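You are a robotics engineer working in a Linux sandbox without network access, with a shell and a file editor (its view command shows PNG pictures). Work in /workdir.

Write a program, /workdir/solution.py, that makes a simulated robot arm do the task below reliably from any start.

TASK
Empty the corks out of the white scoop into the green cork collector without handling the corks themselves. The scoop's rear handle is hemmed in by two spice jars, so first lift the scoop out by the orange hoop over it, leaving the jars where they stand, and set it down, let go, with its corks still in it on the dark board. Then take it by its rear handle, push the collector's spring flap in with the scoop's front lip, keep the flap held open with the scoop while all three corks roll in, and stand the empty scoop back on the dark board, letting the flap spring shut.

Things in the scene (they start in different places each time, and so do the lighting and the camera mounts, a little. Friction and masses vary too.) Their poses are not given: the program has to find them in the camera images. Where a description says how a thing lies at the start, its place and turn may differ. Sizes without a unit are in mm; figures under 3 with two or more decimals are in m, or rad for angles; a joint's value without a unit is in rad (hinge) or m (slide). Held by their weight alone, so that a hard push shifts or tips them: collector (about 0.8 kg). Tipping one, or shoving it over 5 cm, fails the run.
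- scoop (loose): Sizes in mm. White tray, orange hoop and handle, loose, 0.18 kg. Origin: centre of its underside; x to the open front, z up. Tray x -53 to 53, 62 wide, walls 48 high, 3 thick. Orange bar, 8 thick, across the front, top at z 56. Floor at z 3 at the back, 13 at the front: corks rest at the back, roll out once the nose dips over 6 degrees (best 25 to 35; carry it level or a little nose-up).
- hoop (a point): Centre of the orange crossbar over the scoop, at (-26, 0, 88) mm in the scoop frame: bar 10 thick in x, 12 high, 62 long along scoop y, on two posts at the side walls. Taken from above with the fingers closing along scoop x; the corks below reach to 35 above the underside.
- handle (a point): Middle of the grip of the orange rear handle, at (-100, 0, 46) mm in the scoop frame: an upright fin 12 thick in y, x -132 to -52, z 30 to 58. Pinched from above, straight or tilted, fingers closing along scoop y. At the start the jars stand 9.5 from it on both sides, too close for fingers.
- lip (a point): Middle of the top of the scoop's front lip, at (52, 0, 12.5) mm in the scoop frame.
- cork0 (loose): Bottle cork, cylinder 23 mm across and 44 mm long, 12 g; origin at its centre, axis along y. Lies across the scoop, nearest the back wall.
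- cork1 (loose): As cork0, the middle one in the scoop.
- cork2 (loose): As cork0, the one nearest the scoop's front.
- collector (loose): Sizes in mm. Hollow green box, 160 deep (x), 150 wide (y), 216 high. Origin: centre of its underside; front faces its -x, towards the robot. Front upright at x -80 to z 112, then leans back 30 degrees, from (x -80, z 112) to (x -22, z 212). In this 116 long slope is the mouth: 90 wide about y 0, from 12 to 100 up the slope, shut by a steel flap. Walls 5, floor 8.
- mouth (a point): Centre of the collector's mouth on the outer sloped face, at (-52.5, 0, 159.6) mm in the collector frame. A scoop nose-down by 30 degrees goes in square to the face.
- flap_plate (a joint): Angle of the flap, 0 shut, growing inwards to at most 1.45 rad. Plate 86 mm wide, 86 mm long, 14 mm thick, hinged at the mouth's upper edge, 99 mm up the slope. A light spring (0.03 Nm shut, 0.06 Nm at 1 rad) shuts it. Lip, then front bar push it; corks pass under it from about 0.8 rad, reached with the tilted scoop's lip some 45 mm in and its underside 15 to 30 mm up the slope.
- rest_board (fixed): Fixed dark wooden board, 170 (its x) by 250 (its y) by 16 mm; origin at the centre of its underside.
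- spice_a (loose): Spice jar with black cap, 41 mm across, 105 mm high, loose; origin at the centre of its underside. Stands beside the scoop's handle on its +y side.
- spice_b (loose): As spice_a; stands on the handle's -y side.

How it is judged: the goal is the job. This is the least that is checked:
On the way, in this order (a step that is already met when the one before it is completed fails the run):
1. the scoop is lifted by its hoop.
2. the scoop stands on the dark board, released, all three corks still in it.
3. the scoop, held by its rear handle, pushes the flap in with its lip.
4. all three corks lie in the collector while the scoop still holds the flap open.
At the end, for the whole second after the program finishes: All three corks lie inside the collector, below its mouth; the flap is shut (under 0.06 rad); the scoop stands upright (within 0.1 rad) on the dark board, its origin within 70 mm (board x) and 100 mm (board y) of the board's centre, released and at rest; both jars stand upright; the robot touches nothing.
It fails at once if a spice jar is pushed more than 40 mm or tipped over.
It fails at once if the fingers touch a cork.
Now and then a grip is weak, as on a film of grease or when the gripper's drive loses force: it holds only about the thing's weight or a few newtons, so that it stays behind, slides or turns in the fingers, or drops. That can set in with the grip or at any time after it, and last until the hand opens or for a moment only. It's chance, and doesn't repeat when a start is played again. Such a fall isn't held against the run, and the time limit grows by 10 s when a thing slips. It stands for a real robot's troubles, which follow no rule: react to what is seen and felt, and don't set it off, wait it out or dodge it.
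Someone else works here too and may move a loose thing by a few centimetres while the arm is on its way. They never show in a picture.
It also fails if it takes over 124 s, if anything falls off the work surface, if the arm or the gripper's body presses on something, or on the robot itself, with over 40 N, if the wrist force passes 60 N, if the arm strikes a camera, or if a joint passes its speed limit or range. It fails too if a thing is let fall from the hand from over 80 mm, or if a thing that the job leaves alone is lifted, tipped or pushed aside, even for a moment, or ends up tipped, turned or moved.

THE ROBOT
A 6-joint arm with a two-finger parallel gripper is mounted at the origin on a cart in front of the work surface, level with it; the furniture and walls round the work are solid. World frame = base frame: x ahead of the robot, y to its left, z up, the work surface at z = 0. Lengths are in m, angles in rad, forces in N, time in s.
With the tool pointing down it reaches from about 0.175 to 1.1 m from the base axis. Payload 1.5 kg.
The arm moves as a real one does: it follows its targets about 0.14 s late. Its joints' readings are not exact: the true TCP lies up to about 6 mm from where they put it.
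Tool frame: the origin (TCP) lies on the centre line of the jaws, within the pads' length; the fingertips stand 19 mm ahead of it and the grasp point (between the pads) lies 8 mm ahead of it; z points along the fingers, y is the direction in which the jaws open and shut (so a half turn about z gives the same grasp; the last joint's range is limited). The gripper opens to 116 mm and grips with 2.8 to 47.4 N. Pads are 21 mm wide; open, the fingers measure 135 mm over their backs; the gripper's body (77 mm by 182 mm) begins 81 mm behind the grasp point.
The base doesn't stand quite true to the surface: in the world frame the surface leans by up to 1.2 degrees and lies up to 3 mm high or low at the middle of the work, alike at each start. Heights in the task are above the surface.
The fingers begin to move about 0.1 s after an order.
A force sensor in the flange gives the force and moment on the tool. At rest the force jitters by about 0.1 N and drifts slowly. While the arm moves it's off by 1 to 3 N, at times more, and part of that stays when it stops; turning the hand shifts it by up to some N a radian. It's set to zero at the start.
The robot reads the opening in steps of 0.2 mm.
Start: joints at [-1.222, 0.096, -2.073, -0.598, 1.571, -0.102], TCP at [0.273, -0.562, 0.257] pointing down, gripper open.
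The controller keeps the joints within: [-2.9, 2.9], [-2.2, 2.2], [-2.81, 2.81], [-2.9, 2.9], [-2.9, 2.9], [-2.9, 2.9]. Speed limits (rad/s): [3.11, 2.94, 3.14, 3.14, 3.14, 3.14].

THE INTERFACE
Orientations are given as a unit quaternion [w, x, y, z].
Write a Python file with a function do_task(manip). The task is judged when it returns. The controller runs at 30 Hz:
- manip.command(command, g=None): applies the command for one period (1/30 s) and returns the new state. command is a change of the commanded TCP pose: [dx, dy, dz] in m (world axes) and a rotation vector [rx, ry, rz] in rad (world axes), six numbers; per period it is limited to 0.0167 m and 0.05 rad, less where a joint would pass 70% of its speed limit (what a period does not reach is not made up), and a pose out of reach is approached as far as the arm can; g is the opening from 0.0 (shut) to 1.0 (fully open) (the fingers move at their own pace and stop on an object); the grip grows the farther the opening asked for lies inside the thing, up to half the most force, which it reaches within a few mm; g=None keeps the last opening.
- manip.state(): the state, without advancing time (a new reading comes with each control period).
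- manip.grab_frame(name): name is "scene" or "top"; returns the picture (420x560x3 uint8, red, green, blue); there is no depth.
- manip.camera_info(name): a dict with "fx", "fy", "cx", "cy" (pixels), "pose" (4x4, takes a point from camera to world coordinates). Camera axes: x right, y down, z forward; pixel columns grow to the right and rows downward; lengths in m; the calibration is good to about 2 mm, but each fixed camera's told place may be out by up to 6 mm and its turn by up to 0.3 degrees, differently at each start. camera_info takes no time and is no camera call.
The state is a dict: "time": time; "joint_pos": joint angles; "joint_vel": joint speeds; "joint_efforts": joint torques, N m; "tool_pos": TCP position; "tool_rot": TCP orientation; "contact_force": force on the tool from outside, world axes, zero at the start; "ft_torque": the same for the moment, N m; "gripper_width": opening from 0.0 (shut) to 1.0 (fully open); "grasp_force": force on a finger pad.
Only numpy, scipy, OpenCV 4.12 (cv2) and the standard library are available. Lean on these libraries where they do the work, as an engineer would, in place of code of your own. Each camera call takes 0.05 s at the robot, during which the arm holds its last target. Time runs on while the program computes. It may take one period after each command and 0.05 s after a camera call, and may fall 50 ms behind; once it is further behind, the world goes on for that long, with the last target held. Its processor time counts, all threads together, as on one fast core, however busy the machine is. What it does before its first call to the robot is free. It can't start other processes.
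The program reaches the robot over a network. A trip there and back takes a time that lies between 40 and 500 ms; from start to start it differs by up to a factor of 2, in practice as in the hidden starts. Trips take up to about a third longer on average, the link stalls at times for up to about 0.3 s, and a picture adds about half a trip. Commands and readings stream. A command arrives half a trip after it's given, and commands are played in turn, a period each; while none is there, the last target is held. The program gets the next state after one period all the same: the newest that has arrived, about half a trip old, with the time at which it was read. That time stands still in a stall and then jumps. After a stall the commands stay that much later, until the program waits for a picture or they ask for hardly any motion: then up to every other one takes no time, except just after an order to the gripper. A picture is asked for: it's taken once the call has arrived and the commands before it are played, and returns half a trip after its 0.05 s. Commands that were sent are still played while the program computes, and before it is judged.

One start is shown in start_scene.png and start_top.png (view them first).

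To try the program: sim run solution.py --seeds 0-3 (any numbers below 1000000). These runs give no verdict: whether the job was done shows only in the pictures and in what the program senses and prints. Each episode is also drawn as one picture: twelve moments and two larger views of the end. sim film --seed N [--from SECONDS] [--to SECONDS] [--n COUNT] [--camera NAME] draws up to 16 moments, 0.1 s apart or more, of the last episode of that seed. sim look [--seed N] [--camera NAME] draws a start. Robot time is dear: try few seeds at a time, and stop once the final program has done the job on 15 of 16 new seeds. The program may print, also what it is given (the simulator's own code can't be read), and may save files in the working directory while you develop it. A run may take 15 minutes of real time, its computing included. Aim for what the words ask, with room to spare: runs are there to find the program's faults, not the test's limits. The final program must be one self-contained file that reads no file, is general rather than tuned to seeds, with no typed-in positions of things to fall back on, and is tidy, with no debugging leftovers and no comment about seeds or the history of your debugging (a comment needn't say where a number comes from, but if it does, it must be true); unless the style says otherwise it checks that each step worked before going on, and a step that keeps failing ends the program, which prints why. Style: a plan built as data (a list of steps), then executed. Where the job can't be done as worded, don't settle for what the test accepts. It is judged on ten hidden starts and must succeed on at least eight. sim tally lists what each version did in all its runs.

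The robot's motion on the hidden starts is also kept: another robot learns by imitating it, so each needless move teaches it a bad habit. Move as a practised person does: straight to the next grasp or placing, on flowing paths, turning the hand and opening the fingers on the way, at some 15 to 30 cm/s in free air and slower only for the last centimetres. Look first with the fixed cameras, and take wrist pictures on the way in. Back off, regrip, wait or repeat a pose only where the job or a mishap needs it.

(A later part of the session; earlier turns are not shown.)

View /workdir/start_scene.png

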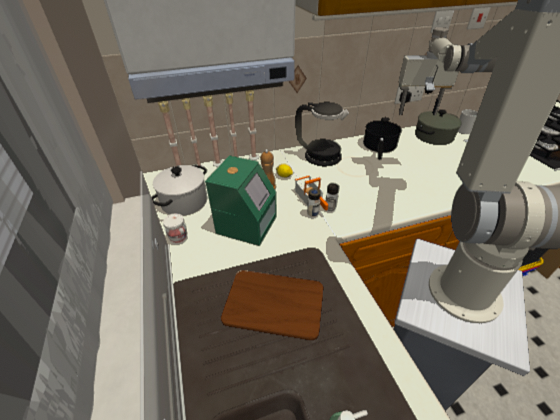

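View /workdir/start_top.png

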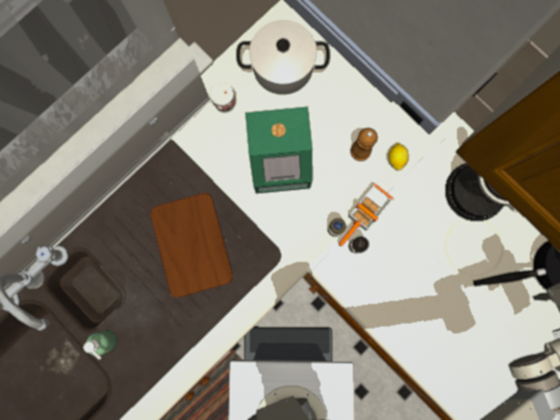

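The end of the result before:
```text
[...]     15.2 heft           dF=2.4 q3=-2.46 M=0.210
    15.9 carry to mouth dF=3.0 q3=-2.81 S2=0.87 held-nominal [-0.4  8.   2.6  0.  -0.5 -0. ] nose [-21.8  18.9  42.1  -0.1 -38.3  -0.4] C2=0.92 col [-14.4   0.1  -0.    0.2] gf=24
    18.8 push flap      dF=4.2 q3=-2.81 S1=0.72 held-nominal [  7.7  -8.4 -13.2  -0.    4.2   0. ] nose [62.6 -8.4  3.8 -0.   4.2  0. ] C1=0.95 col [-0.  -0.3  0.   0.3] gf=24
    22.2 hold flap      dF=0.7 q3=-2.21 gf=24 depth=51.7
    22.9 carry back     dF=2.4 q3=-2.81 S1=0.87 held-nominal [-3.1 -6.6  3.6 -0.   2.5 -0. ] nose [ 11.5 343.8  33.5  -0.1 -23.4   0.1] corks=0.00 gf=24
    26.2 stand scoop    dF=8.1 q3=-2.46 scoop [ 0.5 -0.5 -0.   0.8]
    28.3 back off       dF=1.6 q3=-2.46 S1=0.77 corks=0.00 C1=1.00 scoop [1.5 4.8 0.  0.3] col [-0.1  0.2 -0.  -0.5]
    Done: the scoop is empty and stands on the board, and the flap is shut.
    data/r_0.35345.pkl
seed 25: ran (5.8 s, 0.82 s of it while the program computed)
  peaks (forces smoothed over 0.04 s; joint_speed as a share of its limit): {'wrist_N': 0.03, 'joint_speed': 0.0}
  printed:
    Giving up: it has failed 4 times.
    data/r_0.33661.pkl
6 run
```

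```bash
cd /workdir; export OMP_NUM_THREADS=1; grep -A12 "^seed 25: ran" out.txt | cut -c1-170; python3 - <<'E'
import pickle,cv2,numpy as np
d=pickle.load(open('data/r_0.33661.pkl','rb'))
cv2.imwrite('pics/Z.png',cv2.resize(np.hstack([d['frames'][0][1],d['frames'][1][1]]),None,fx=1.4,fy=1.4)[...,::-1])
E
```

View /workdir/pics/Z.png

```text
seed 25: ran (5.8 s, 0.82 s of it while the program computed)
  peaks (forces smoothed over 0.04 s; joint_speed as a share of its limit): {'wrist_N': 0.03, 'joint_speed': 0.0}
  printed:
     0.0 find things    dF=0.0 q3=0.00 B2=1.00 C2=0.99 S2=0.25 scoop [ 392.2 -255.6    0.3   -1.2] col [621.7  11.8  -1.4  -4.4]
    'find things' failed: the scoop was not found.
     1.0 find things    dF=0.0 q3=0.00 B2=1.00 C2=0.99 S2=0.27 scoop [ 0.  -0.7  0.  -0.4] col [-0.1  0.   0.1  0. ]
    'find things' failed: the scoop was not found.
     2.1 find things    dF=0.0 q3=0.00 B2=1.00 C2=0.98 S2=0.25 scoop [-0.   1.2  0.1  0.6] col [ 0.1 -0.1 -0.1  0. ]
    'find things' failed: the scoop was not found.
     3.2 find things    dF=0.0 q3=0.00 B2=1.00 C2=0.99 S2=0.26 scoop [ 0.  -0.8 -0.2 -0.2] col [0.  0.1 0.1 0. ]
    'find things' failed: the scoop was not found.
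    Giving up: it has failed 4 times.
    data/r_0.33661.pkl
```

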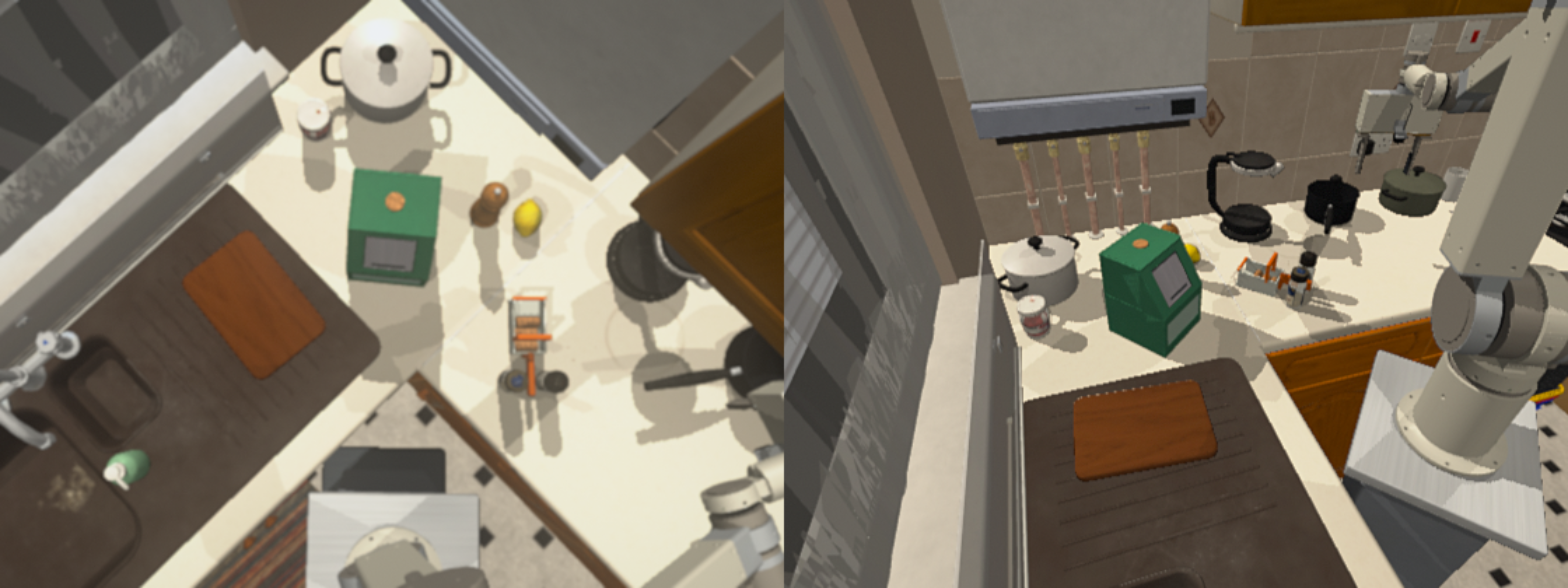

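```bash
cd /workdir; export OMP_NUM_THREADS=1; grep "find things" out.txt | head -5| cut -c40-; mkdir -p looks; time (for i in $(seq 100 169); do f=$(sim look --seed $i --camera top | awk '{print $2}'); mv $f looks/$i.png; done)
python3 - <<'E'
s=open('solution.py').read()
i=s.index('    ridges = cv2'); j=s.index('def survey')
s=s[:i]+'''    return board, collector, find_scoop(top)


'''+s[j:]
s=s.replace('''def find_all(top):''','''def find_scoop(top):
    """Rough pose of the scoop, sought round the places with the most thin orange lines."""
    ridges = cv2.morphologyEx(top.tint(SCOOP), cv2.MORPH_TOPHAT, np.ones((9, 9)))
    density = cv2.GaussianBlur(np.clip(ridges - 40, 0, None), (0, 0), 14)
    found = []
    while len(found) < 4 and not any(score > SCOOP.sure for score, _ in found):
        peak = cv2.minMaxLoc(density)[3]
        cv2.circle(density, peak, 30, 0, -1)
        spot = top.on_plane(np.array([peak], float), SCOOP.middle[2])[0]
        T = search([top], SCOOP, turns(SCOOP, pose(spot - SCOOP.middle), 176, 8), grid(0.08, 0.005))
        T = refine([top], SCOOP, search([top], SCOOP, turns(SCOOP, T, 6, 3), grid(0.008, 0.002)), STANDING)
        found.append((agreement([top], SCOOP, T), T))
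    T = max(found, key=lambda pair: pair[0])[1]
    return pose((*T[:2, 3], 0), heading(T))


def find_all(top):''')
s=s.replace('''    `shaded` mm lie in its own shade when seen from above, and are then left out.
''','''    `shaded` mm lie in its own shade when seen from above, and are then left out. A fit that
    finds the share `sure` of them needs no wider search.
''')
s=s.replace('''step, margin, shaded=-1):
        self.painted, self.plain, self.contrast, self.shaded = painted, plain, contrast, shaded * MM
''','''step, margin, sure=0.9, shaded=-1):
        self.painted, self.plain = painted, plain
        self.contrast, self.sure, self.shaded = contrast, sure, shaded * MM
''')
s=s.replace("margin=1.4, shaded=45","margin=1.4, sure=0.72, shaded=45").replace("step=8, margin=6)","step=8, margin=6, sure=0.88)")
i=s.index('def locate('); j=s.index('def locate_standing')
s=s[:i]+'''def locate(views, model, spread, searches):
    """The best pose from a series of ever wider searches, each (poses, shifts); None if none fits."""
    best, best_score = None, AGREED
    for poses, shifts in searches:
        T = refine(views, model, search(views, model, poses, shifts), spread)
        score = agreement(views, model, T)
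        if score > best_score:
            best, best_score = T, score
        if score > model.sure:
            break
    return best


'''+s[j:]
open('solution.py','w').write(s)
E
cat > tl.py <<'E'
import pickle,time,glob
from solution import *
np.set_printoptions(precision=2,suppress=True,linewidth=200)
d=pickle.load(open('data/s3.pkl','rb'));info=d['top_i'];ref=cv2.cvtColor(d['top'],cv2.COLOR_RGB2GRAY)
sift=cv2.SIFT_create(contrastThreshold=.015);k0,d0=sift.detectAndCompute(ref,None);R=[];ims=[]
for f in sorted(glob.glob('looks/*')):
    im=cv2.imread(f)[...,::-1].copy();k1,d1=sift.detectAndCompute(cv2.cvtColor(im,cv2.COLOR_RGB2GRAY),None)
    m=[a for a,b in cv2.BFMatcher().knnMatch(d1,d0,k=2) if a.distance<.75*b.distance]
    A,_=cv2.estimateAffinePartial2D(np.float32([k1[a.queryIdx].pt for a in m]),np.float32([k0[a.trainIdx].pt for a in m]))
    v=View(cv2.warpAffine(im,A,(560,420),flags=cv2.INTER_CUBIC,borderMode=cv2.BORDER_REPLICATE),info,info['pose'],grasp((.27,-.56,.25)))
    t=time.process_time();th=find_all(v);t=time.process_time()-t
    th=[refine([v],m,T,STANDING) for m,T in zip((BOARD,COLLECTOR,SCOOP),th)]
    ag=[agreement([v],m,T) for m,T in zip((BOARD,COLLECTOR,SCOOP),th)]
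    r=np.concatenate([[T[0,3],T[1,3],heading(T)/DEG] for T in th]);R.append(np.r_[r,ag,t,count_corks(v,th[2]),flap_is_shut(v,th[1])])
    if min(ag)<.8 or R[-1][-2]<2.5 or not R[-1][-1] or r[3]<.66: print(f,R[-1])
R=np.array(R);print(R.min(0),R.max(0),np.sort(R[:,3]),sep='\n');np.save('data/R.npy',R)
E
python3 tl.py
```

```text
B2=0.92 C2=1.00 S2=0.86 scoop [ 512.2 -131.9    2.2  -23.3] col [696.2  27.8   1.6   1. ]
B2=0.86 C2=1.00 S2=0.86 scoop [ 572.6 -197.6    2.9  -19.3] col [684.9  73.    1.5 -14.1]
B2=1.00 C2=1.00 S2=0.89 scoop [ 442.2 -212.4    0.5  -51.8] col [672.4  30.6  -0.8   5.3]
B2=1.00 C2=1.00 S2=0.86 scoop [ 527.4 -150.1    0.5  -26.3] col [718.7  41.6  -0.3 -13.4]
B2=0.98 C2=1.00 S2=0.85 scoop [ 480.3 -203.8    0.9  -29.7] col [638.4  11.5  -0.8   0.4]
looks/100.png [  0.51   0.33 135.32   0.72   0.01 -14.73   0.55  -0.19 -32.61   0.92   1.     0.93   0.21   2.03   1.  ]
looks/102.png [  0.49   0.31 122.61   0.65   0.04  -6.39   0.52  -0.26 -38.95   1.     1.     0.93   0.18   2.75   1.  ]
looks/116.png [  0.49   0.32 121.88   0.65   0.03  16.05   0.49  -0.18 -36.84   1.     0.78   0.93   0.31   2.7    1.  ]
looks/121.png [  0.49   0.29 117.58   0.7    0.07   4.54   0.53  -0.2   -4.19   0.92   0.98   0.93   0.35   2.33   1.  ]
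looks/122.png [  0.54   0.3  106.03   0.71   0.01  -9.17   0.57  -0.17 -18.71   1.     1.     0.92   0.33   2.06   1.  ]
looks/135.png [  0.47   0.29 121.02   0.71  -0.03  17.51   0.55  -0.17 -37.93   1.     0.78   0.94   0.26   2.87   1.  ]
looks/142.png [  0.5    0.32 112.01   0.62  -0.02  16.67   0.49  -0.23  -8.36   0.98   0.77   0.97   0.31   2.61   1.  ]
looks/144.png [  0.54   0.27 131.65   0.71   0.04 -13.33   0.48  -0.27 -29.21   1.     1.     0.93   0.32   2.19   1.  ]
looks/146.png [  0.53   0.28 128.41   0.73   0.04  -4.49   0.47  -0.23 -35.19   1.     0.7    0.93   0.3    2.87   1.  ]
looks/149.png [  0.49   0.3  137.13   0.71  -0.02   8.95   0.53  -0.18 -39.15   1.     0.75   0.89   0.31   2.78   1.  ]
looks/153.png [  0.48   0.31 123.46   0.73   0.05  13.04   0.53  -0.26 -35.22   0.94   0.78   0.91   0.3    2.46   1.  ]
looks/162.png [  0.49   0.33 110.78   0.64  -0.02  11.43   0.49  -0.22  -9.65   1.     0.96   0.93   0.33   2.72   1.  ]
looks/168.png [  0.49   0.32 120.35   0.69  -0.02  11.16   0.51  -0.2   -6.74   1.     0.77   0.95   0.35   2.75   1.  ]
[  0.44   0.23 103.34   0.62  -0.05 -15.61   0.45  -0.27 -48.52   0.82   0.7    0.86   0.18   2.03   1.  ]
[  0.55   0.37 137.48   0.74   0.11  17.51   0.59  -0.13   7.49   1.     1.     0.97   0.36   2.87   1.  ]
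[0.62 0.64 0.65 0.65 0.66 0.66 0.67 0.68 0.68 0.68 0.68 0.68 0.68 0.68 0.68 0.68 0.69 0.69 0.69 0.69 0.69 0.69 0.69 0.69 0.69 0.69 0.69 0.69 0.69 0.69 0.69 0.7  0.7  0.7  0.7  0.7  0.7  0.7  0.7
 0.7  0.7  0.71 0.71 0.71 0.71 0.71 0.71 0.71 0.71 0.71 0.71 0.71 0.71 0.71 0.71 0.71 0.72 0.72 0.72 0.72 0.72 0.72 0.72 0.72 0.72 0.73 0.73 0.73 0.73 0.74]

real	3m57.433s
user	0m2.855s
sys	0m0.620s
```

```bash
cd /workdir; export OMP_NUM_THREADS=1; sed -i 's/red - blue > 0.38 \* red/red - blue > 0.28 * red/' solution.py; cat >> tl.py <<'E'
cv2.imwrite('pics/Z.png',np.vstack([np.hstack(ims[i:i+4]) for i in (0,4)])[...,::-1])
E
python3 - <<'E'
s=open('tl.py').read()
s=s.replace("    if min(ag)<.8 or","""    if ag[1]<.85 or '100' in f:
        from to import wire
        T=th[1];c=v.project(apply(T,(0,0,.13))).round();im=wire(v,T,[],c,55,385)
        for p in v.outline(COLLECTOR,T)[1]: cv2.circle(im,tuple(((p-c+55.5)*3.5).astype(int).tolist()),2,(255,0,0),-1)
        ims.append(im)
    if min(ag)<.8 or""")
open('tl.py','w').write(s)
E
python3 tl.py | cut -c1-200
```

View /workdir/pics/Z.png

```text
looks/102.png [  0.5   0.3 122.6   0.7   0.   -6.4   0.5  -0.3 -38.9   1.    1.    0.9   0.3   2.9   1. ]
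looks/116.png [  0.5   0.3 121.9   0.7   0.   16.1   0.5  -0.2 -36.8   1.    0.8   0.9   0.3   2.7   1. ]
looks/135.png [  0.5   0.3 121.    0.7  -0.   17.5   0.6  -0.2 -37.9   1.    0.8   0.9   0.3   2.9   1. ]
looks/142.png [  0.5   0.3 112.    0.6  -0.   16.7   0.5  -0.2  -8.4   1.    0.8   1.    0.3   2.8   1. ]
looks/146.png [  0.5   0.3 128.4   0.7   0.   -4.5   0.5  -0.2 -35.2   1.    0.7   0.9   0.3   2.9   1. ]
looks/149.png [  0.5   0.3 137.1   0.7  -0.    9.    0.5  -0.2 -39.2   1.    0.8   0.9   0.3   2.9   1. ]
looks/153.png [  0.5   0.3 123.5   0.7   0.1  13.    0.5  -0.3 -35.2   0.9   0.8   0.9   0.3   2.8   1. ]
looks/162.png [  0.5   0.3 110.8   0.6  -0.   11.4   0.5  -0.2  -9.6   1.    1.    0.9   0.3   2.8   1. ]
looks/168.png [  0.5   0.3 120.4   0.7  -0.   11.2   0.5  -0.2  -6.7   1.    0.8   0.9   0.2   2.8   1. ]
[  0.4   0.2 103.3   0.6  -0.  -15.6   0.5  -0.3 -48.5   0.8   0.7   0.9   0.2   2.7   1. ]
[  0.6   0.4 137.5   0.7   0.1  17.5   0.6  -0.1   7.5   1.    1.    1.    0.3   2.9   1. ]
[0.6 0.6 0.7 0.7 0.7 0.7 0.7 0.7 0.7 0.7 0.7 0.7 0.7 0.7 0.7 0.7 0.7 0.7 0.7 0.7 0.7 0.7 0.7 0.7 0.7 0.7 0.7 0.7 0.7 0.7 0.7 0.7 0.7 0.7 0.7 0.7 0.7 0.7 0.7 0.7 0.7 0.7 0.7 0.7 0.7 0.7 0.7 0.7 0.7
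 0.7 0.7 0.7 0.7 0.7 0.7 0.7 0.7 0.7 0.7 0.7 0.7 0.7 0.7 0.7 0.7 0.7 0.7 0.7 0.7 0.7]
```

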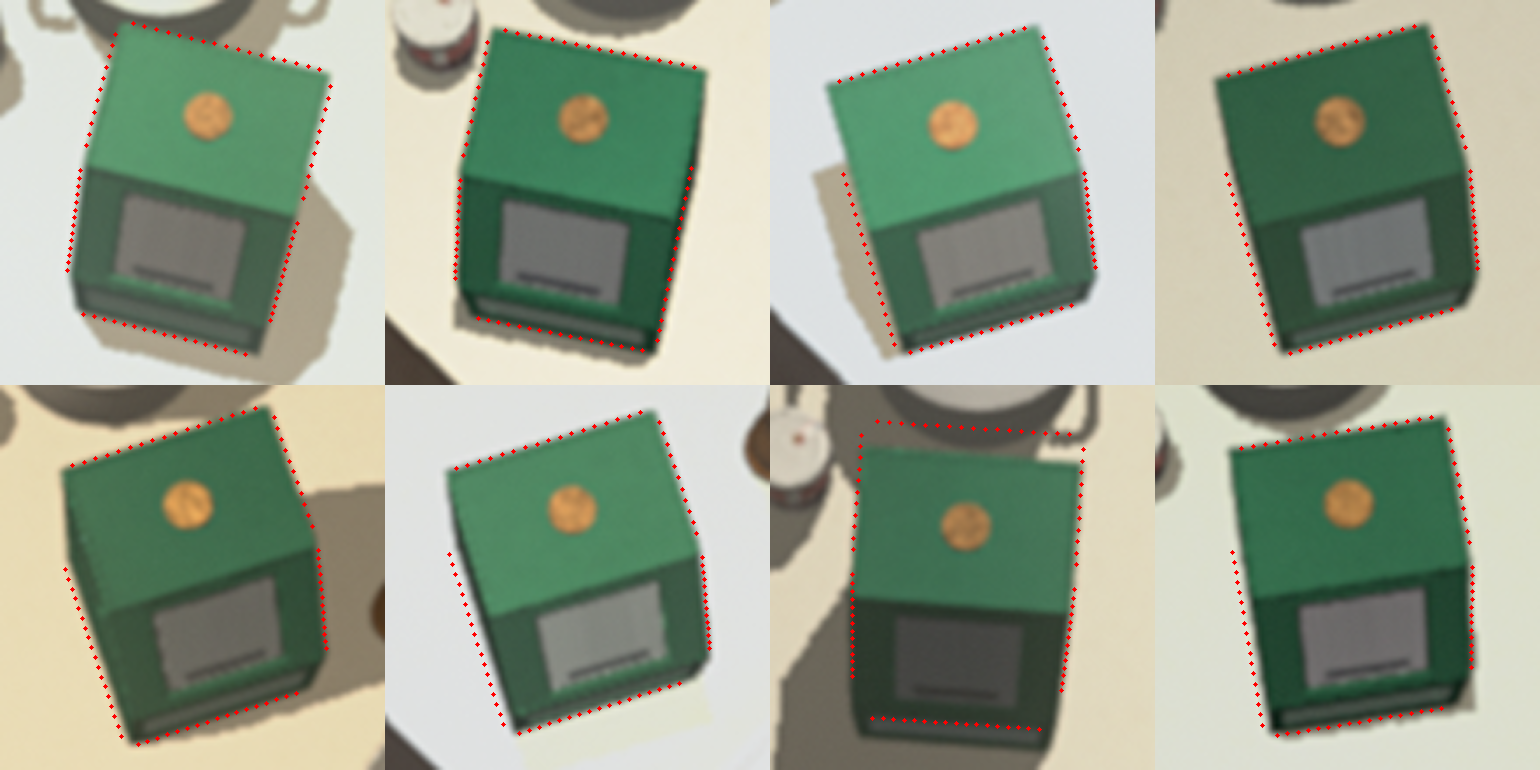

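```bash
cd /workdir; export OMP_NUM_THREADS=1; python3 - <<'E'
s=open('solution.py').read()
def rep(a,b):
    global s
    assert s.count(a)==1,(s.count(a),a)
    s=s.replace(a,b)
def between(a,b,new):
    global s
    i=s.index(a); j=s.index(b,i) if b else len(s)
    s=s[:i]+new+s[j:]
rep('''    finds the share `sure` of them needs no wider search.
''','''    finds the share `sure` of them needs no wider search. Searches use `likeness`, a function of
    red, green and blue that falls by about 1 across the outline.
''')
rep('''step, margin, sure=0.9, shaded=-1):
        self.painted, self.plain = painted, plain
''','''step, margin, likeness=None, sure=1, shaded=-1):
        self.painted, self.plain, self.likeness = painted, plain, likeness
''')
rep("margin=1.4, sure=0.72, shaded=45)","margin=1.4,\n    likeness=lambda r, g, b: (r - b) / 56, sure=0.72, shaded=45)")
rep("margin=6, sure=0.88)","margin=6,\n    likeness=lambda r, g, b: 9 * (g - r) / (g + r + 10), sure=0.88)")
rep("tint = cv2.GaussianBlur(view.tint(model), (0, 0), 0.8)","likeness = cv2.GaussianBlur(model.likeness(*cv2.split(view.image.astype(np.float32))), (0, 0), 0.8)")
rep("cv2.remap(tint, (pixel","cv2.remap(likeness, (pixel")
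rep("np.clip((inner - outer) / model.contrast, -4, 4)","np.clip(inner - outer, -1, 1)")
rep('''def trajectory(''','''def elbow_room(tool):
    """How much farther the first wrist joint is from the shoulder than with the elbow nearly folded."""
    x, y, z = apply(tool, (0, 0, -0.222))
    tilt = np.arctan2(tool[:2, 2] @ (x, y) / np.hypot(x, y), -tool[2, 2])
    reach = np.sqrt(x * x + y * y - 0.064 ** 2)
    return np.hypot(reach - 0.169 * np.cos(tilt), z - 0.169 * np.sin(tilt) - 0.287) - 0.185


def trajectory(''')
between("HANDLE_POINT = (","OPEN = ",'''HANDLE_POINT = (-0.090, 0, 0.040)    # deep and a little forward, against the tray's moment
HANDLE_GRASPS = [grasp(HANDLE_POINT, tilt=tilt * DEG) for tilt in (12, 8, 4, 0)]
VIEWING = HANDLE_GRASPS[0]           # leaves the tray open to the top camera
''')
between("BORNE_MOMENT","# Places at",'''WEIGHT, FLANGE = 2.1, 0.165          # N, the full scoop; m from the grasp point back to the force sensor
BORNE_MOMENT = 0.06                  # N m about the pinch, well under that of the scoop held level
''')
rep("        self.first_view = None\n","        self.handle_grasp = self.first_view = None\n")
rep("hover = raised(self.scoop @ HANDLE_GRASP, HOVER)","hover = raised(self.scoop @ VIEWING, HOVER)")
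rep('''        self.pinch(HANDLE_GRASP)
''','''        """With the hand tilted as far as leaves the elbow room in front of the collector."""
        depth, height, dip = BEFORE_MOUTH
        nearest = self.at_mouth(depth, height, dip + 3)
        self.handle_grasp = next((T for T in HANDLE_GRASPS if elbow_room(nearest @ T) > 0), HANDLE_GRASPS[-1])
        self.pinch(self.handle_grasp)
''')
rep("norm(offset[3:]) > 5 * DEG","abs(offset[5]) > 5 * DEG")
rep("@ HANDLE_GRASP @ self.grip\n","@ VIEWING @ self.grip\n")
rep("dip_of(HANDLE_GRASP @ self.grip))\n        self.grip, rest = inv(HANDLE_GRASP)","dip_of(self.handle_grasp @ self.grip))\n        self.grip, rest = inv(self.handle_grasp)")
rep('''        require(moment > BORNE_MOMENT,''','''        require(moment - WEIGHT * FLANGE * self.handle_grasp[0, 2] > BORNE_MOMENT,''')
rep('''        self.carry(route + self.swing(route[-1][0] if route else self.held, goal), ease=0.5)''','''        route += self.swing(route[-1][0] if route else self.held, goal)
        self.carry([(self.unfolded(T), speed) for T, speed in route], ease=0.5)''')
rep('''    def clearance(''','''    def unfolded(self, scoop):
        """The pose with its handle raised, at most to about level, until the elbow has room."""
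        while elbow_room(scoop @ inv(self.grip)) < 0 and dip_of(scoop) < 0:
            scoop = scoop @ about(NOSE, dip=0.5 * DEG)
        return scoop

    def clearance(''')
rep("(-30, 22, 0, 0.15)","(-30, 22, 4, 0.15)")
open('solution.py','w').write(s)
E
sed -i 's/HANDLE_GRASP)/VIEWING)/' tr.py
sed -i "s/_notes.append('M=%.3f'%(/_notes.append('tilt=%.0f M=%.3f'%(np.arcsin(job.handle_grasp[0,2])\/DEG,/" rec.py
sed -i '/^cv2.imwrite/d' tl.py; python3 tl.py | cut -c1-130; python3 tv.py | cut -c1-150
cat > tg.py <<'E'
from solution import *
import solution,itertools
# kinematic dry run of the planned paths for extreme layouts
class M:
    def __init__(s): s.T=grasp((.273,-.562,.249),-1.12); s.log=[]; s.w=.052
    def camera_info(s,n): return {'pose':np.eye(4)}
    def state(s): return dict(tool_pos=s.T[:3,3].copy(),tool_rot=np.roll(Rotation.from_matrix(s.T[:3,:3]).as_quat(),1),gripper_width=s.w/.116,grasp_force=23.*(s.w<.02),contact_force=np.zeros(3),ft_torque=np.zeros(3),joint_pos=np.zeros(6),joint_vel=np.zeros(6))
    def command(s,c,g=None):
        assert norm(c[:3])<.0167 and norm(c[3:])<.05
        p=s.T[:3,3]+c[:3]; s.T=twist([0,0,0,*c[3:]])@s.T; s.T[:3,3]=p
        if g is not None: s.w=max(g*.116,.011)
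        s.log.append(s.T); return s.state()
for cx,cy,cyaw,b in itertools.product((.585,.62,.68),(-.05,.1),(-17,17),((.44,.26),)):
    m=M();j=Job(m);j.collector=pose((cx,cy,0),cyaw*DEG);j.board=pose((*b,0),2);j.scoop=pose((.46,-.22,0),-.5)
    out=[]
    for a in (j.reach_hoop,j.grip_hoop,j.carry_to_board,j.release_hoop,j.hover_at_handle,j.grip_handle,j.heft,j.carry_to_mouth,j.push_flap,j.carry_back,j.stand_scoop):
        k=len(m.log)
        if a==j.carry_back: j.grip=j.grip@about(HANDLE_POINT,dip=6*DEG)
        if a==j.release_hoop: j.arm.move([(j.rest_pose(),.1)],j.grip)
        try: a()
        except Mishap as e: pass
        out.append(min(elbow_room(T) for T in m.log[k:]))
        if a==j.carry_to_mouth: d=dip_of(j.held)/DEG
    print(cx,cy,cyaw,'tilt',round(np.arcsin(j.handle_grasp[0,2])/DEG),'dip %.0f'%d,(np.array(out)*1e3).round().astype(int))
E
python3 tg.py
```

```text
looks/102.png [  0.5   0.3 122.6   0.7   0.   -6.4   0.5  -0.3 -38.9   1.    1.    0.9   0.3   2.9   1. ]
looks/116.png [  0.5   0.3 121.9   0.7   0.   16.1   0.5  -0.2 -36.8   1.    0.8   0.9   0.3   2.7   1. ]
looks/135.png [  0.5   0.3 121.    0.7  -0.   17.6   0.6  -0.2 -37.9   1.    0.8   0.9   0.3   2.9   1. ]
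looks/142.png [  0.5   0.3 112.    0.6  -0.   16.7   0.5  -0.2  -8.4   1.    0.8   1.    0.3   2.8   1. ]
looks/146.png [  0.5   0.3 128.4   0.7   0.   -4.5   0.5  -0.2 -35.2   1.    0.7   0.9   0.3   2.9   1. ]
looks/149.png [  0.5   0.3 137.1   0.7  -0.    9.1   0.5  -0.2 -39.2   1.    0.8   0.9   0.3   2.9   1. ]
looks/153.png [  0.5   0.3 123.5   0.7   0.1  13.1   0.5  -0.3 -35.2   0.9   0.8   0.9   0.3   2.8   1. ]
looks/162.png [  0.5   0.3 110.8   0.6  -0.   11.5   0.5  -0.2  -9.6   1.    0.9   0.9   0.2   2.8   1. ]
looks/168.png [  0.5   0.3 120.4   0.7  -0.   11.2   0.5  -0.2  -6.7   1.    0.8   0.9   0.3   2.8   1. ]
[  0.4   0.2 103.3   0.6  -0.  -15.7   0.5  -0.3 -48.5   0.8   0.7   0.9   0.2   2.7   1. ]
[  0.6   0.4 137.5   0.7   0.1  17.6   0.6  -0.1   7.5   1.    1.    1.    0.3   2.9   1. ]
[0.6 0.6 0.7 0.7 0.7 0.7 0.7 0.7 0.7 0.7 0.7 0.7 0.7 0.7 0.7 0.7 0.7 0.7 0.7 0.7 0.7 0.7 0.7 0.7 0.7 0.7 0.7 0.7 0.7 0.7 0.7 0.7 0
 0.7 0.7 0.7 0.7 0.7 0.7 0.7 0.7 0.7 0.7 0.7 0.7 0.7 0.7 0.7 0.7 0.7 0.7 0.7 0.7 0.7]
0 0.51 0.28 [1.0, 1.0, 1.0, 0.97, 0.93, 0.89] [ 0.05  0.21 -0.07] [ 0.09  0.19 -0.1 ] 2.78 True
1 0.32 0.18 [1.0, 0.98, 1.0, 0.99, 0.94, 0.78] [0.29 0.54 0.37] [-0.1  -0.53 -0.2 ] 2.87 True
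2 0.33 0.18 [1.0, 1.0, 1.0, 0.96, 0.95, 0.85] [0.29 0.24 0.31] [-0.12 -0.25 -0.26] 2.84 True
3 0.34 0.19 [1.0, 0.97, 1.0, 0.98, 0.91, 0.79] [-0.03  0.13  0.02] [ 0.01 -0.8   0.  ] 2.78 True
4 0.45 0.24 [1.0, 1.0, 1.0, 1.0, 0.92, 0.78] [-0.09 -0.07 -0.12] [-0.   -0.17  0.23] 2.81 True
5 0.37 0.23 [1.0, 0.89, 1.0, 1.0, 0.92, 0.78] [-0.06  0.16 -0.03] [ 0.11 -0.26  0.12] 2.81 True
6 0.34 0.21 [1.0, 1.0, 1.0, 1.0, 0.94, 0.8] [-0.08 -0.07 -0.08] [ 0.1  -0.01  0.22] 2.78 True
7 0.47 0.30 [1.0, 0.8, 1.0, 1.0, 0.91, 0.74] [0.37 0.47 0.26] [-0.23 -0.46 -0.01] 2.84 True
8 0.46 0.30 [1.0, 1.0, 1.0, 0.99, 0.91, 0.78] [0.38 0.49 0.32] [-0.04  0.    0.08] 2.78 True
9 0.49 0.24 [1.0, 0.89, 1.0, 1.0, 0.94, 0.84] [0.07 0.05 0.09] [-0.17 -0.33 -0.24] 2.87 True
10 0.48 0.28 [1.0, 1.0, 1.0, 1.0, 0.93, 0.78] [0.4  0.58 0.36] [-0.2  -0.37 -0.18] 2.78 True
11 0.44 0.28 [1.0, 1.0, 1.0, 0.97, 0.93, 0.83] [-0.13 -0.25 -0.43] [0.21 0.06 0.57] 2.87 True
0.585 -0.05 -17 tilt 0 dip -4 [137 127  58 147  82  82 105   1   3  28  97]
0.585 -0.05 17 tilt 0 dip -8 [137 127  50 143  37  37  80 -14   1 -31  51]
0.585 0.1 -17 tilt 8 dip -7 [137 127  52 147  82  82  88   1   2  44  88]
0.585 0.1 17 tilt 0 dip -4 [137 127  55 143  37  37  80  -7   2 -18  51]
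0.62 -0.05 -17 tilt 4 dip -6 [137 127  84 147  82  82  96   1   2  42  95]
0.62 -0.05 17 tilt 8 dip -8 [137 127  78 143  37  37  51 -27   2 -29  50]
0.62 0.1 -17 tilt 12 dip -9 [137 127  79 147  82  80  80   9   9  59  81]
0.62 0.1 17 tilt 4 dip -6 [137 127  83 143  37  37  65  -1   0  -8  51]
0.68 -0.05 -17 tilt 12 dip -9 [137 127 114 147  82  80  80  13  13  60  81]
0.68 -0.05 17 tilt 12 dip -9 [137 127 112 143  37  37  39  -4  38   6  40]
0.68 0.1 -17 tilt 12 dip -9 [137 127 114 147  82  80  80  60  60  97  81]
0.68 0.1 17 tilt 12 dip -9 [137 127 112 143  37  37  39   0  10  25  40]
```

```bash
cd /workdir; export OMP_NUM_THREADS=1; python3 - <<'E'
s=open('solution.py').read()
def rep(a,b):
    global s
    assert s.count(a)==1,(s.count(a),a)
    s=s.replace(a,b)
rep('''        """The pose with its handle raised, at most to about level, until the elbow has room."""
        while elbow_room(scoop @ inv(self.grip)) < 0 and dip_of(scoop) < 0:
            scoop = scoop @ about(NOSE, dip=0.5 * DEG)
''','''        """The pose made less nose-up, and then higher, until the elbow has room."""
        while elbow_room(scoop @ inv(self.grip)) < 0:
            scoop = scoop @ about(NOSE, dip=0.5 * DEG) if dip_of(scoop) < -2 * DEG else raised(scoop, 2 * MM)
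''')
rep('''        route += self.swing(route[-1][0] if route else self.held, goal)
        self.carry([(self.unfolded(T), speed) for T, speed in route], ease=0.5)''','''        swing = self.swing(route[-1][0] if route else self.held, goal)
        self.carry(route + [(self.unfolded(T), speed) for T, speed in swing], ease=0.5)''')
rep("9, 3), grid(0.024, 0.003))","12, 3), grid(0.048, 0.003))")
rep("(55, 90), 60,","(50, 90), 45,")
open('solution.py','w').write(s)
E
python3 tg.py; python3 tl.py | cut -c1-130 | head -11; cat solution.py rec.py > dev.py; sim run dev.py --seeds 24-25 > out.txt; sim run dev.py --seeds 142 >> out.txt;sim run dev.py --seeds 146 >> out.txt; grep -vE "grip hoop|grip handle|look round|drawn|release" out.txt
```

```text
0.585 -0.05 -17 tilt 0 dip -4 [137 127  58 147  82  82 105   1   3  28  97]
0.585 -0.05 17 tilt 0 dip -8 [137 127  50 143  37  37  80  -1   1  -1  51]
0.585 0.1 -17 tilt 8 dip -7 [137 127  52 147  82  82  88   1   2  44  88]
0.585 0.1 17 tilt 0 dip -4 [137 127  55 143  37  37  80  -1   2  -1  51]
0.62 -0.05 -17 tilt 4 dip -6 [137 127  84 147  82  82  96   1   2  42  95]
0.62 -0.05 17 tilt 8 dip -8 [137 127  78 143  37  37  51  -2   2  -1  50]
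0.62 0.1 -17 tilt 12 dip -9 [137 127  79 147  82  80  80   9   9  59  81]
0.62 0.1 17 tilt 4 dip -6 [137 127  83 143  37  37  65  -1   0   0  51]
0.68 -0.05 -17 tilt 12 dip -9 [137 127 114 147  82  80  80  13  13  60  81]
0.68 -0.05 17 tilt 12 dip -9 [137 127 112 143  37  37  39  -1  38   6  40]
0.68 0.1 -17 tilt 12 dip -9 [137 127 114 147  82  80  80  60  60  97  81]
0.68 0.1 17 tilt 12 dip -9 [137 127 112 143  37  37  39   0  10  25  40]
looks/102.png [  0.5   0.3 122.6   0.7   0.   -6.4   0.5  -0.3 -38.9   1.    1.    0.9   0.3   2.9   1. ]
looks/116.png [  0.5   0.3 121.9   0.7   0.   16.1   0.5  -0.2 -36.8   1.    0.8   0.9   0.3   2.7   1. ]
looks/135.png [  0.5   0.3 121.    0.7  -0.   17.6   0.6  -0.2 -37.9   1.    0.8   0.9   0.3   2.9   1. ]
looks/142.png [  0.5   0.3 112.    0.6  -0.   16.7   0.5  -0.2  -8.4   1.    0.8   1.    0.4   2.8   1. ]
looks/149.png [  0.5   0.3 137.1   0.7  -0.    9.1   0.5  -0.2 -39.2   1.    0.8   0.9   0.3   2.9   1. ]
looks/153.png [  0.5   0.3 123.5   0.7   0.1  13.1   0.5  -0.3 -35.2   0.9   0.8   0.9   0.3   2.8   1. ]
looks/162.png [  0.5   0.3 110.8   0.6  -0.   11.5   0.5  -0.2  -9.6   1.    0.9   0.9   0.3   2.8   1. ]
looks/168.png [  0.5   0.3 120.4   0.7  -0.   11.2   0.5  -0.2  -6.7   1.    0.8   0.9   0.4   2.8   1. ]
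[  0.4   0.2 103.3   0.6  -0.  -15.7   0.5  -0.3 -48.5   0.8   0.8   0.9   0.3   2.7   1. ]
[  0.6   0.4 137.5   0.7   0.1  17.6   0.6  -0.1   7.5   1.    1.    1.    0.4   2.9   1. ]
[0.6 0.6 0.7 0.7 0.7 0.7 0.7 0.7 0.7 0.7 0.7 0.7 0.7 0.7 0.7 0.7 0.7 0.7 0.7 0.7 0.7 0.7 0.7 0.7 0.7 0.7 0.7 0.7 0.7 0.7 0.7 0.7 0
seed 24: ran (34.14 s, 0.39 s of it while the program computed)
  peaks (forces smoothed over 0.04 s; joint_speed as a share of its limit): {'wrist_N': 23.42, 'joint_speed': 0.46}; upsets: ['collector was moved 35 mm at 5.0 s']
  printed:
     0.0 find things    dF=0.0 q3=0.00 S1=0.93 B2=0.98 C2=1.00 S2=0.85 scoop [ 480.3 -203.7    0.9  -29.7] col [638.4  11.5  -0.8   0.4]
     1.0 reach hoop     dF=3.5 q3=-2.43 S1=0.80 C1=1.00 scoop [-0.3 -0.3 -0.   0.1] col [ 0.   0.2 -0.  -0.1]
     5.7 carry to board dF=5.6 q3=-2.53 landed=3.1 gf=24
    11.0 reach handle   dF=3.1 q3=-2.44 S1=0.82 corks=2.78 C1=0.79 C1=1.00 bias [ 0.5  0.  -0. ] scoop [ 0.   0.6  0.  -0.3] col [-31.2 -14.5  -0.2   0. ]
    15.3 heft           dF=2.1 q3=-2.39 tilt=0 M=-0.016
    'heft' failed: the scoop turns in the fingers.
    18.0 heft           dF=2.8 q3=-2.39 tilt=0 M=0.121
    18.7 carry to mouth dF=2.6 q3=-2.76 S2=0.91 held-nominal [-0.2  5.8 -1.   0.1 -0.1 -0. ] nose [-41.6   5.9  15.1   0.1 -35.6  -0.1] C2=0.96 col [ 0.  0. -0.  0.] gf=24
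    21.7 push flap      dF=2.2 q3=-2.76 S1=0.74 held-nominal [  7.7  -9.  -12.9  -0.    5.7  -0. ] nose [62.5 -9.   2.8 -0.   5.7 -0. ] C1=0.96 col [ 0.4 -0.4 -0.   0.4] gf=24
    25.1 hold flap      dF=0.7 q3=-2.07 gf=24 depth=50.0
    25.8 carry back     dF=2.5 q3=-2.71 S1=0.77 held-nominal [-1.9 -3.2 -9.5 -0.   2.5 -0. ] nose [ 10.1 345.9  37.4   0.1 -33.9  -0.1] corks=0.00 gf=24
    29.1 stand scoop    dF=4.5 q3=-2.44 scoop [ 0.5 -0.5 -0.   0.8]
    31.4 back off       dF=1.3 q3=-2.44 S1=0.78 corks=0.00 C1=1.00 scoop [1.1 2.6 0.  0.1] col [-0.1  0.3 -0.  -0.4]
    Done: the scoop is empty and stands on the board, and the flap is shut.
    data/r_0.35345.pkl
seed 25: ran (30.57 s, 0.32 s of it while the program computed)
  peaks (forces smoothed over 0.04 s; joint_speed as a share of its limit): {'wrist_N': 22.11, 'joint_speed': 0.42}
  printed:
     0.0 find things    dF=0.0 q3=0.00 S1=0.98 B2=1.00 C2=0.98 S2=0.89 scoop [ 464.  -250.    -0.6    1.5] col [622.1  12.5  -1.8  -4.3]
     1.1 reach hoop     dF=2.8 q3=-2.41 S1=0.81 C1=1.00 scoop [-0.   2.1 -0.   1. ] col [ 0.  -0.1 -0.  -0.3]
     5.5 carry to board dF=8.3 q3=-2.56 landed=2.9 gf=24
    10.7 reach handle   dF=1.5 q3=-2.49 S1=0.93 corks=2.81 C1=0.98 bias [ 1.7 -0.1  0. ] scoop [-0.  -2.9 -0.   0.3] col [1.8 0.2 0.  0.4]
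    15.0 heft           dF=3.8 q3=-2.45 tilt=0 M=0.168
    15.8 carry to mouth dF=2.5 q3=-2.75 S2=0.91 held-nominal [ 0.6 -3.8  1.7  0.2  0.4 -0. ] nose [-42.3  -3.6  17.3   0.2 -37.1  -0.1] C2=0.90 col [-0.1 -0.1  0.  -0.1] gf=24
    18.4 push flap      dF=3.7 q3=-2.75 S1=0.75 held-nominal [  4.4  -4.6 -12.3  -0.1   4.6  -0. ] nose [59.3 -4.7  4.4 -0.1  4.6 -0. ] C1=0.89 col [ 0.2 -0.  -0.  -0.3] gf=24
    21.8 hold flap      dF=0.6 q3=-2.05 gf=24 depth=51.2
    22.5 carry back     dF=3.0 q3=-2.67 S1=0.93 held-nominal [-3.  -4.5 -4.7 -0.   3.2 -0. ] nose [-13.8 235.8  33.9   0.2 -33.7  -0.1] corks=0.00 gf=24
    25.5 stand scoop    dF=4.3 q3=-2.49 scoop [ 1.7  2.9  0.  -0.2]
    27.8 back off       dF=1.7 q3=-2.49 S1=0.94 corks=0.00 C1=0.98 scoop [ 1.2 -6.6 -0.   0. ] col [ 0.2  0.1 -0.   0.4]
    Done: the scoop is empty and stands on the board, and the flap is shut.
    data/r_0.33661.pkl
2 run
seed 142: ran (30.88 s, 0.45 s of it while the program computed)
  peaks (forces smoothed over 0.04 s; joint_speed as a share of its limit): {'wrist_N': 22.28, 'joint_speed': 0.42}
  printed:
     0.0 find things    dF=0.0 q3=0.00 S1=0.97 B2=0.99 C2=1.00 S2=0.86 scoop [ 477.7 -229.7    1.5   -8.8] col [615.6 -23.   -0.4  15.9]
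     0.9 reach hoop     dF=2.4 q3=-2.41 S1=0.83 C1=1.00 scoop [0.3 1.2 0.  0.7] col [-0.1  0.7 -0.  -0.1]
     5.2 carry to board dF=10.1 q3=-2.59 landed=4.3 gf=24
    10.3 reach handle   dF=3.8 q3=-2.46 S1=0.90 corks=2.78 C1=1.00 bias [-2.3 -0.6  0. ] scoop [ 0.  -0.8  0.   0.3] col [-2.4 -1.  -0.   0.2]
    14.4 heft           dF=3.8 q3=-2.42 tilt=4 M=0.214
    15.1 carry to mouth dF=2.2 q3=-2.76 S2=0.80 held-nominal [ 0.1  4.4  4.1 -0.  -0.4  0. ] nose [-44.6   4.4  19.6  -0.  -37.9   0. ] C2=1.00 col [ 0.1  0.  -0.2 -0.1] gf=24
    18.4 push flap      dF=4.9 q3=-2.75 S1=0.64 S1=0.64 held-nominal [  1.3  -5.2 -14.9   0.1   6.4   0. ] nose [56.  -5.1  0.2  0.1  6.4  0. ] C1=0.97 col [-0.1  0.7  0.1 -0.1] gf=24
    21.8 hold flap      dF=0.8 q3=-2.11 gf=24 depth=49.8
    22.5 carry back     dF=4.4 q3=-2.75 S1=0.92 held-nominal [-4.3 -4.8 -8.5  0.   4.3 -0. ] nose [101.7 364.1  82.4  -0.  -27.7   0.1] corks=0.00 gf=24
    26.1 stand scoop    dF=4.4 q3=-2.47 scoop [-2.4  0.9 -0.  -0.3]
    28.2 back off       dF=2.1 q3=-2.47 S1=0.88 corks=0.00 C1=1.00 scoop [0.8 1.  0.  0.4] col [-0.  -0.9 -0.   0.1]
    Giving up: that cannot be put right.
    data/r_0.33962.pkl
1 run
seed 146: ran (28.81 s, 0.5 s of it while the program computed)
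  peaks (forces smoothed over 0.04 s; joint_speed as a share of its limit): {'wrist_N': 20.3, 'joint_speed': 0.5}
  printed:
     0.0 find things    dF=0.0 q3=0.00 S1=0.96 B2=0.86 C2=0.99 S2=0.85 scoop [ 475.4 -219.5    0.8  -35.5] col [713.5  53.1  -0.   -5.2]
     0.9 reach hoop     dF=6.3 q3=-2.43 S1=0.78 C1=0.99 scoop [-1.1  0.9  0.1  0.2] col [ 0.   0.1  0.  -0.4]
     5.4 carry to board dF=8.0 q3=-2.46 landed=3.1 gf=24
    10.3 reach handle   dF=4.1 q3=-2.41 S1=0.97 corks=2.87 C1=0.98 bias [-2.7  0.3 -0. ] scoop [ 0.  -0.4  0.   0.1] col [-2.7 -0.1  0.   0.5]
    14.3 heft           dF=1.4 q3=-2.42 tilt=12 M=0.275
    15.0 carry to mouth dF=2.3 q3=-2.68 S2=0.81 held-nominal [ 3.9  3.8  0.7 -0.1 -1.1  0. ] nose [-40.    3.7  19.7  -0.1 -40.1   0.1] C2=0.92 col [ 0.1 -0.  -0.  -0.2] gf=24
    17.3 push flap      dF=2.6 q3=-2.68 S1=0.76 held-nominal [-4.5  2.9 -8.3 -0.1  6.3 -0. ] nose [50.2  2.8  6.9 -0.1  6.3 -0. ] C1=0.87 C1=0.87 col [-0.3  0.2  0.  -0.2] gf=24
    20.6 hold flap      dF=0.7 q3=-1.97 gf=24 depth=50.0
    21.3 carry back     dF=2.4 q3=-2.56 S1=0.83 held-nominal [-5.3 -2.3 -6.4 -0.   4.8 -0. ] nose [-53.4 224.3 -30.9  -0.1 -20.    0.1] corks=0.00 gf=24
    24.1 stand scoop    dF=4.5 q3=-2.42 scoop [-2.7  0.5 -0.   0. ]
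    26.2 back off       dF=1.2 q3=-2.42 S1=0.90 corks=0.00 C1=0.99 scoop [ 2.3  2.9  0.  -0.2] col [ 0.1 -0.1  0.   0.3]
    Done: the scoop is empty and stands on the board, and the flap is shut.
    data/r_0.35328.pkl
1 run
```

```bash
cd /workdir; export OMP_NUM_THREADS=1; python3 tr.py data/r_0.35345.pkl 2 15.0 16.2; python3 show.py data/r_0.33962.pkl; python3 - <<'E'
import pickle,cv2,numpy as np
d=pickle.load(open('data/r_0.33962.pkl','rb'))
a,b=d['frames'][0][1],d['frames'][-1][1]
m=cv2.inRange(cv2.cvtColor(b, cv2.COLOR_RGB2HSV), (9, 95, 110), (19, 175, 255))
cv2.imwrite('pics/Z.png',np.hstack([a,b,np.dstack([m]*3)])[...,::-1])
E
```

View /workdir/pics/Z.png

View /workdir/pics/F.png

```text
15.06 [535.6 338.9 -14.3] 12.0 [ 0.7  -1.56  0.11] [ 0.01 -0.01  0.04] 0.0 34.7
15.12 [535.6 338.9 -14.4] 12.0 [ 1.08 -1.76  0.45] [ 0.01 -0.01  0.05] 0.0 26.0
15.19 [535.6 338.8 -14.4] 12.0 [ 0.68 -1.27  0.16] [-0.01  0.01  0.04] 0.2 17.3
15.26 [535.5 339.  -14.4] 12.0 [ 1.22 -0.42  0.47] [ 0.14 -0.09  0.08] 23.6 11.8
15.32 [535.5 338.9 -14.4] 12.0 [ 0.86 -1.08  0.45] [ 0.08 -0.05  0.07] 23.6 11.8
15.39 [535.5 338.9 -14.4] 12.0 [ 1.   -1.31  0.56] [ 0.06 -0.06  0.07] 23.6 11.8
15.46 [535.5 338.9 -14.5] 12.0 [ 0.64 -1.52  0.58] [-0.06  0.03  0.05] 13.8 12.0
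15.53 [535.5 338.9 -14.4] 12.0 [ 0.6  -1.62  0.4 ] [-0.06  0.02  0.04] 10.6 12.0
15.59 [535.5 338.9 -14.4] 12.0 [ 0.84 -1.59  0.52] [-0.05  0.02  0.03] 10.5 12.0
15.66 [535.5 338.9 -14.5] 12.0 [ 0.75 -1.85  0.42] [-0.05  0.03  0.04] 10.4 12.0
15.72 [535.3 338.8 -14.6] 12.1 [ 1.33 -1.31  1.23] [ 0.05 -0.08  0.07] 10.4 12.0
15.79 [534.8 338.5 -15.1] 12.2 [ 1.45 -1.33 -0.07] [ 0.06 -0.13  0.08] 10.4 12.0
15.86 [533.9 337.9 -14.1] 12.4 [ 0.69 -1.77 -1.32] [ 0.05 -0.02  0.09] 10.4 12.0
15.93 [534.4 338.2 -10.3] 12.3 [ 0.7  -1.72 -1.08] [-0.02 -0.03  0.04] 10.4 12.0
15.99 [535.3 338.8  -6.4] 12.1 [ 0.93 -1.94 -1.02] [-0.07 -0.03  0.  ] 10.4 12.0
16.06 [535.8 339.1  -4.1] 12.0 [ 0.61 -2.09 -0.87] [-0.09 -0.04  0.01] 10.4 12.0
16.12 [535.9 339.2  -3.4] 12.0 [ 0.39 -2.29 -1.04] [-0.09 -0.04  0.02] 10.4 12.0
16.19 [535.9 339.1  -3.4] 12.0 [ 0.88 -2.19 -1.61] [-0.08 -0.03  0.02] 10.4 12.0
```

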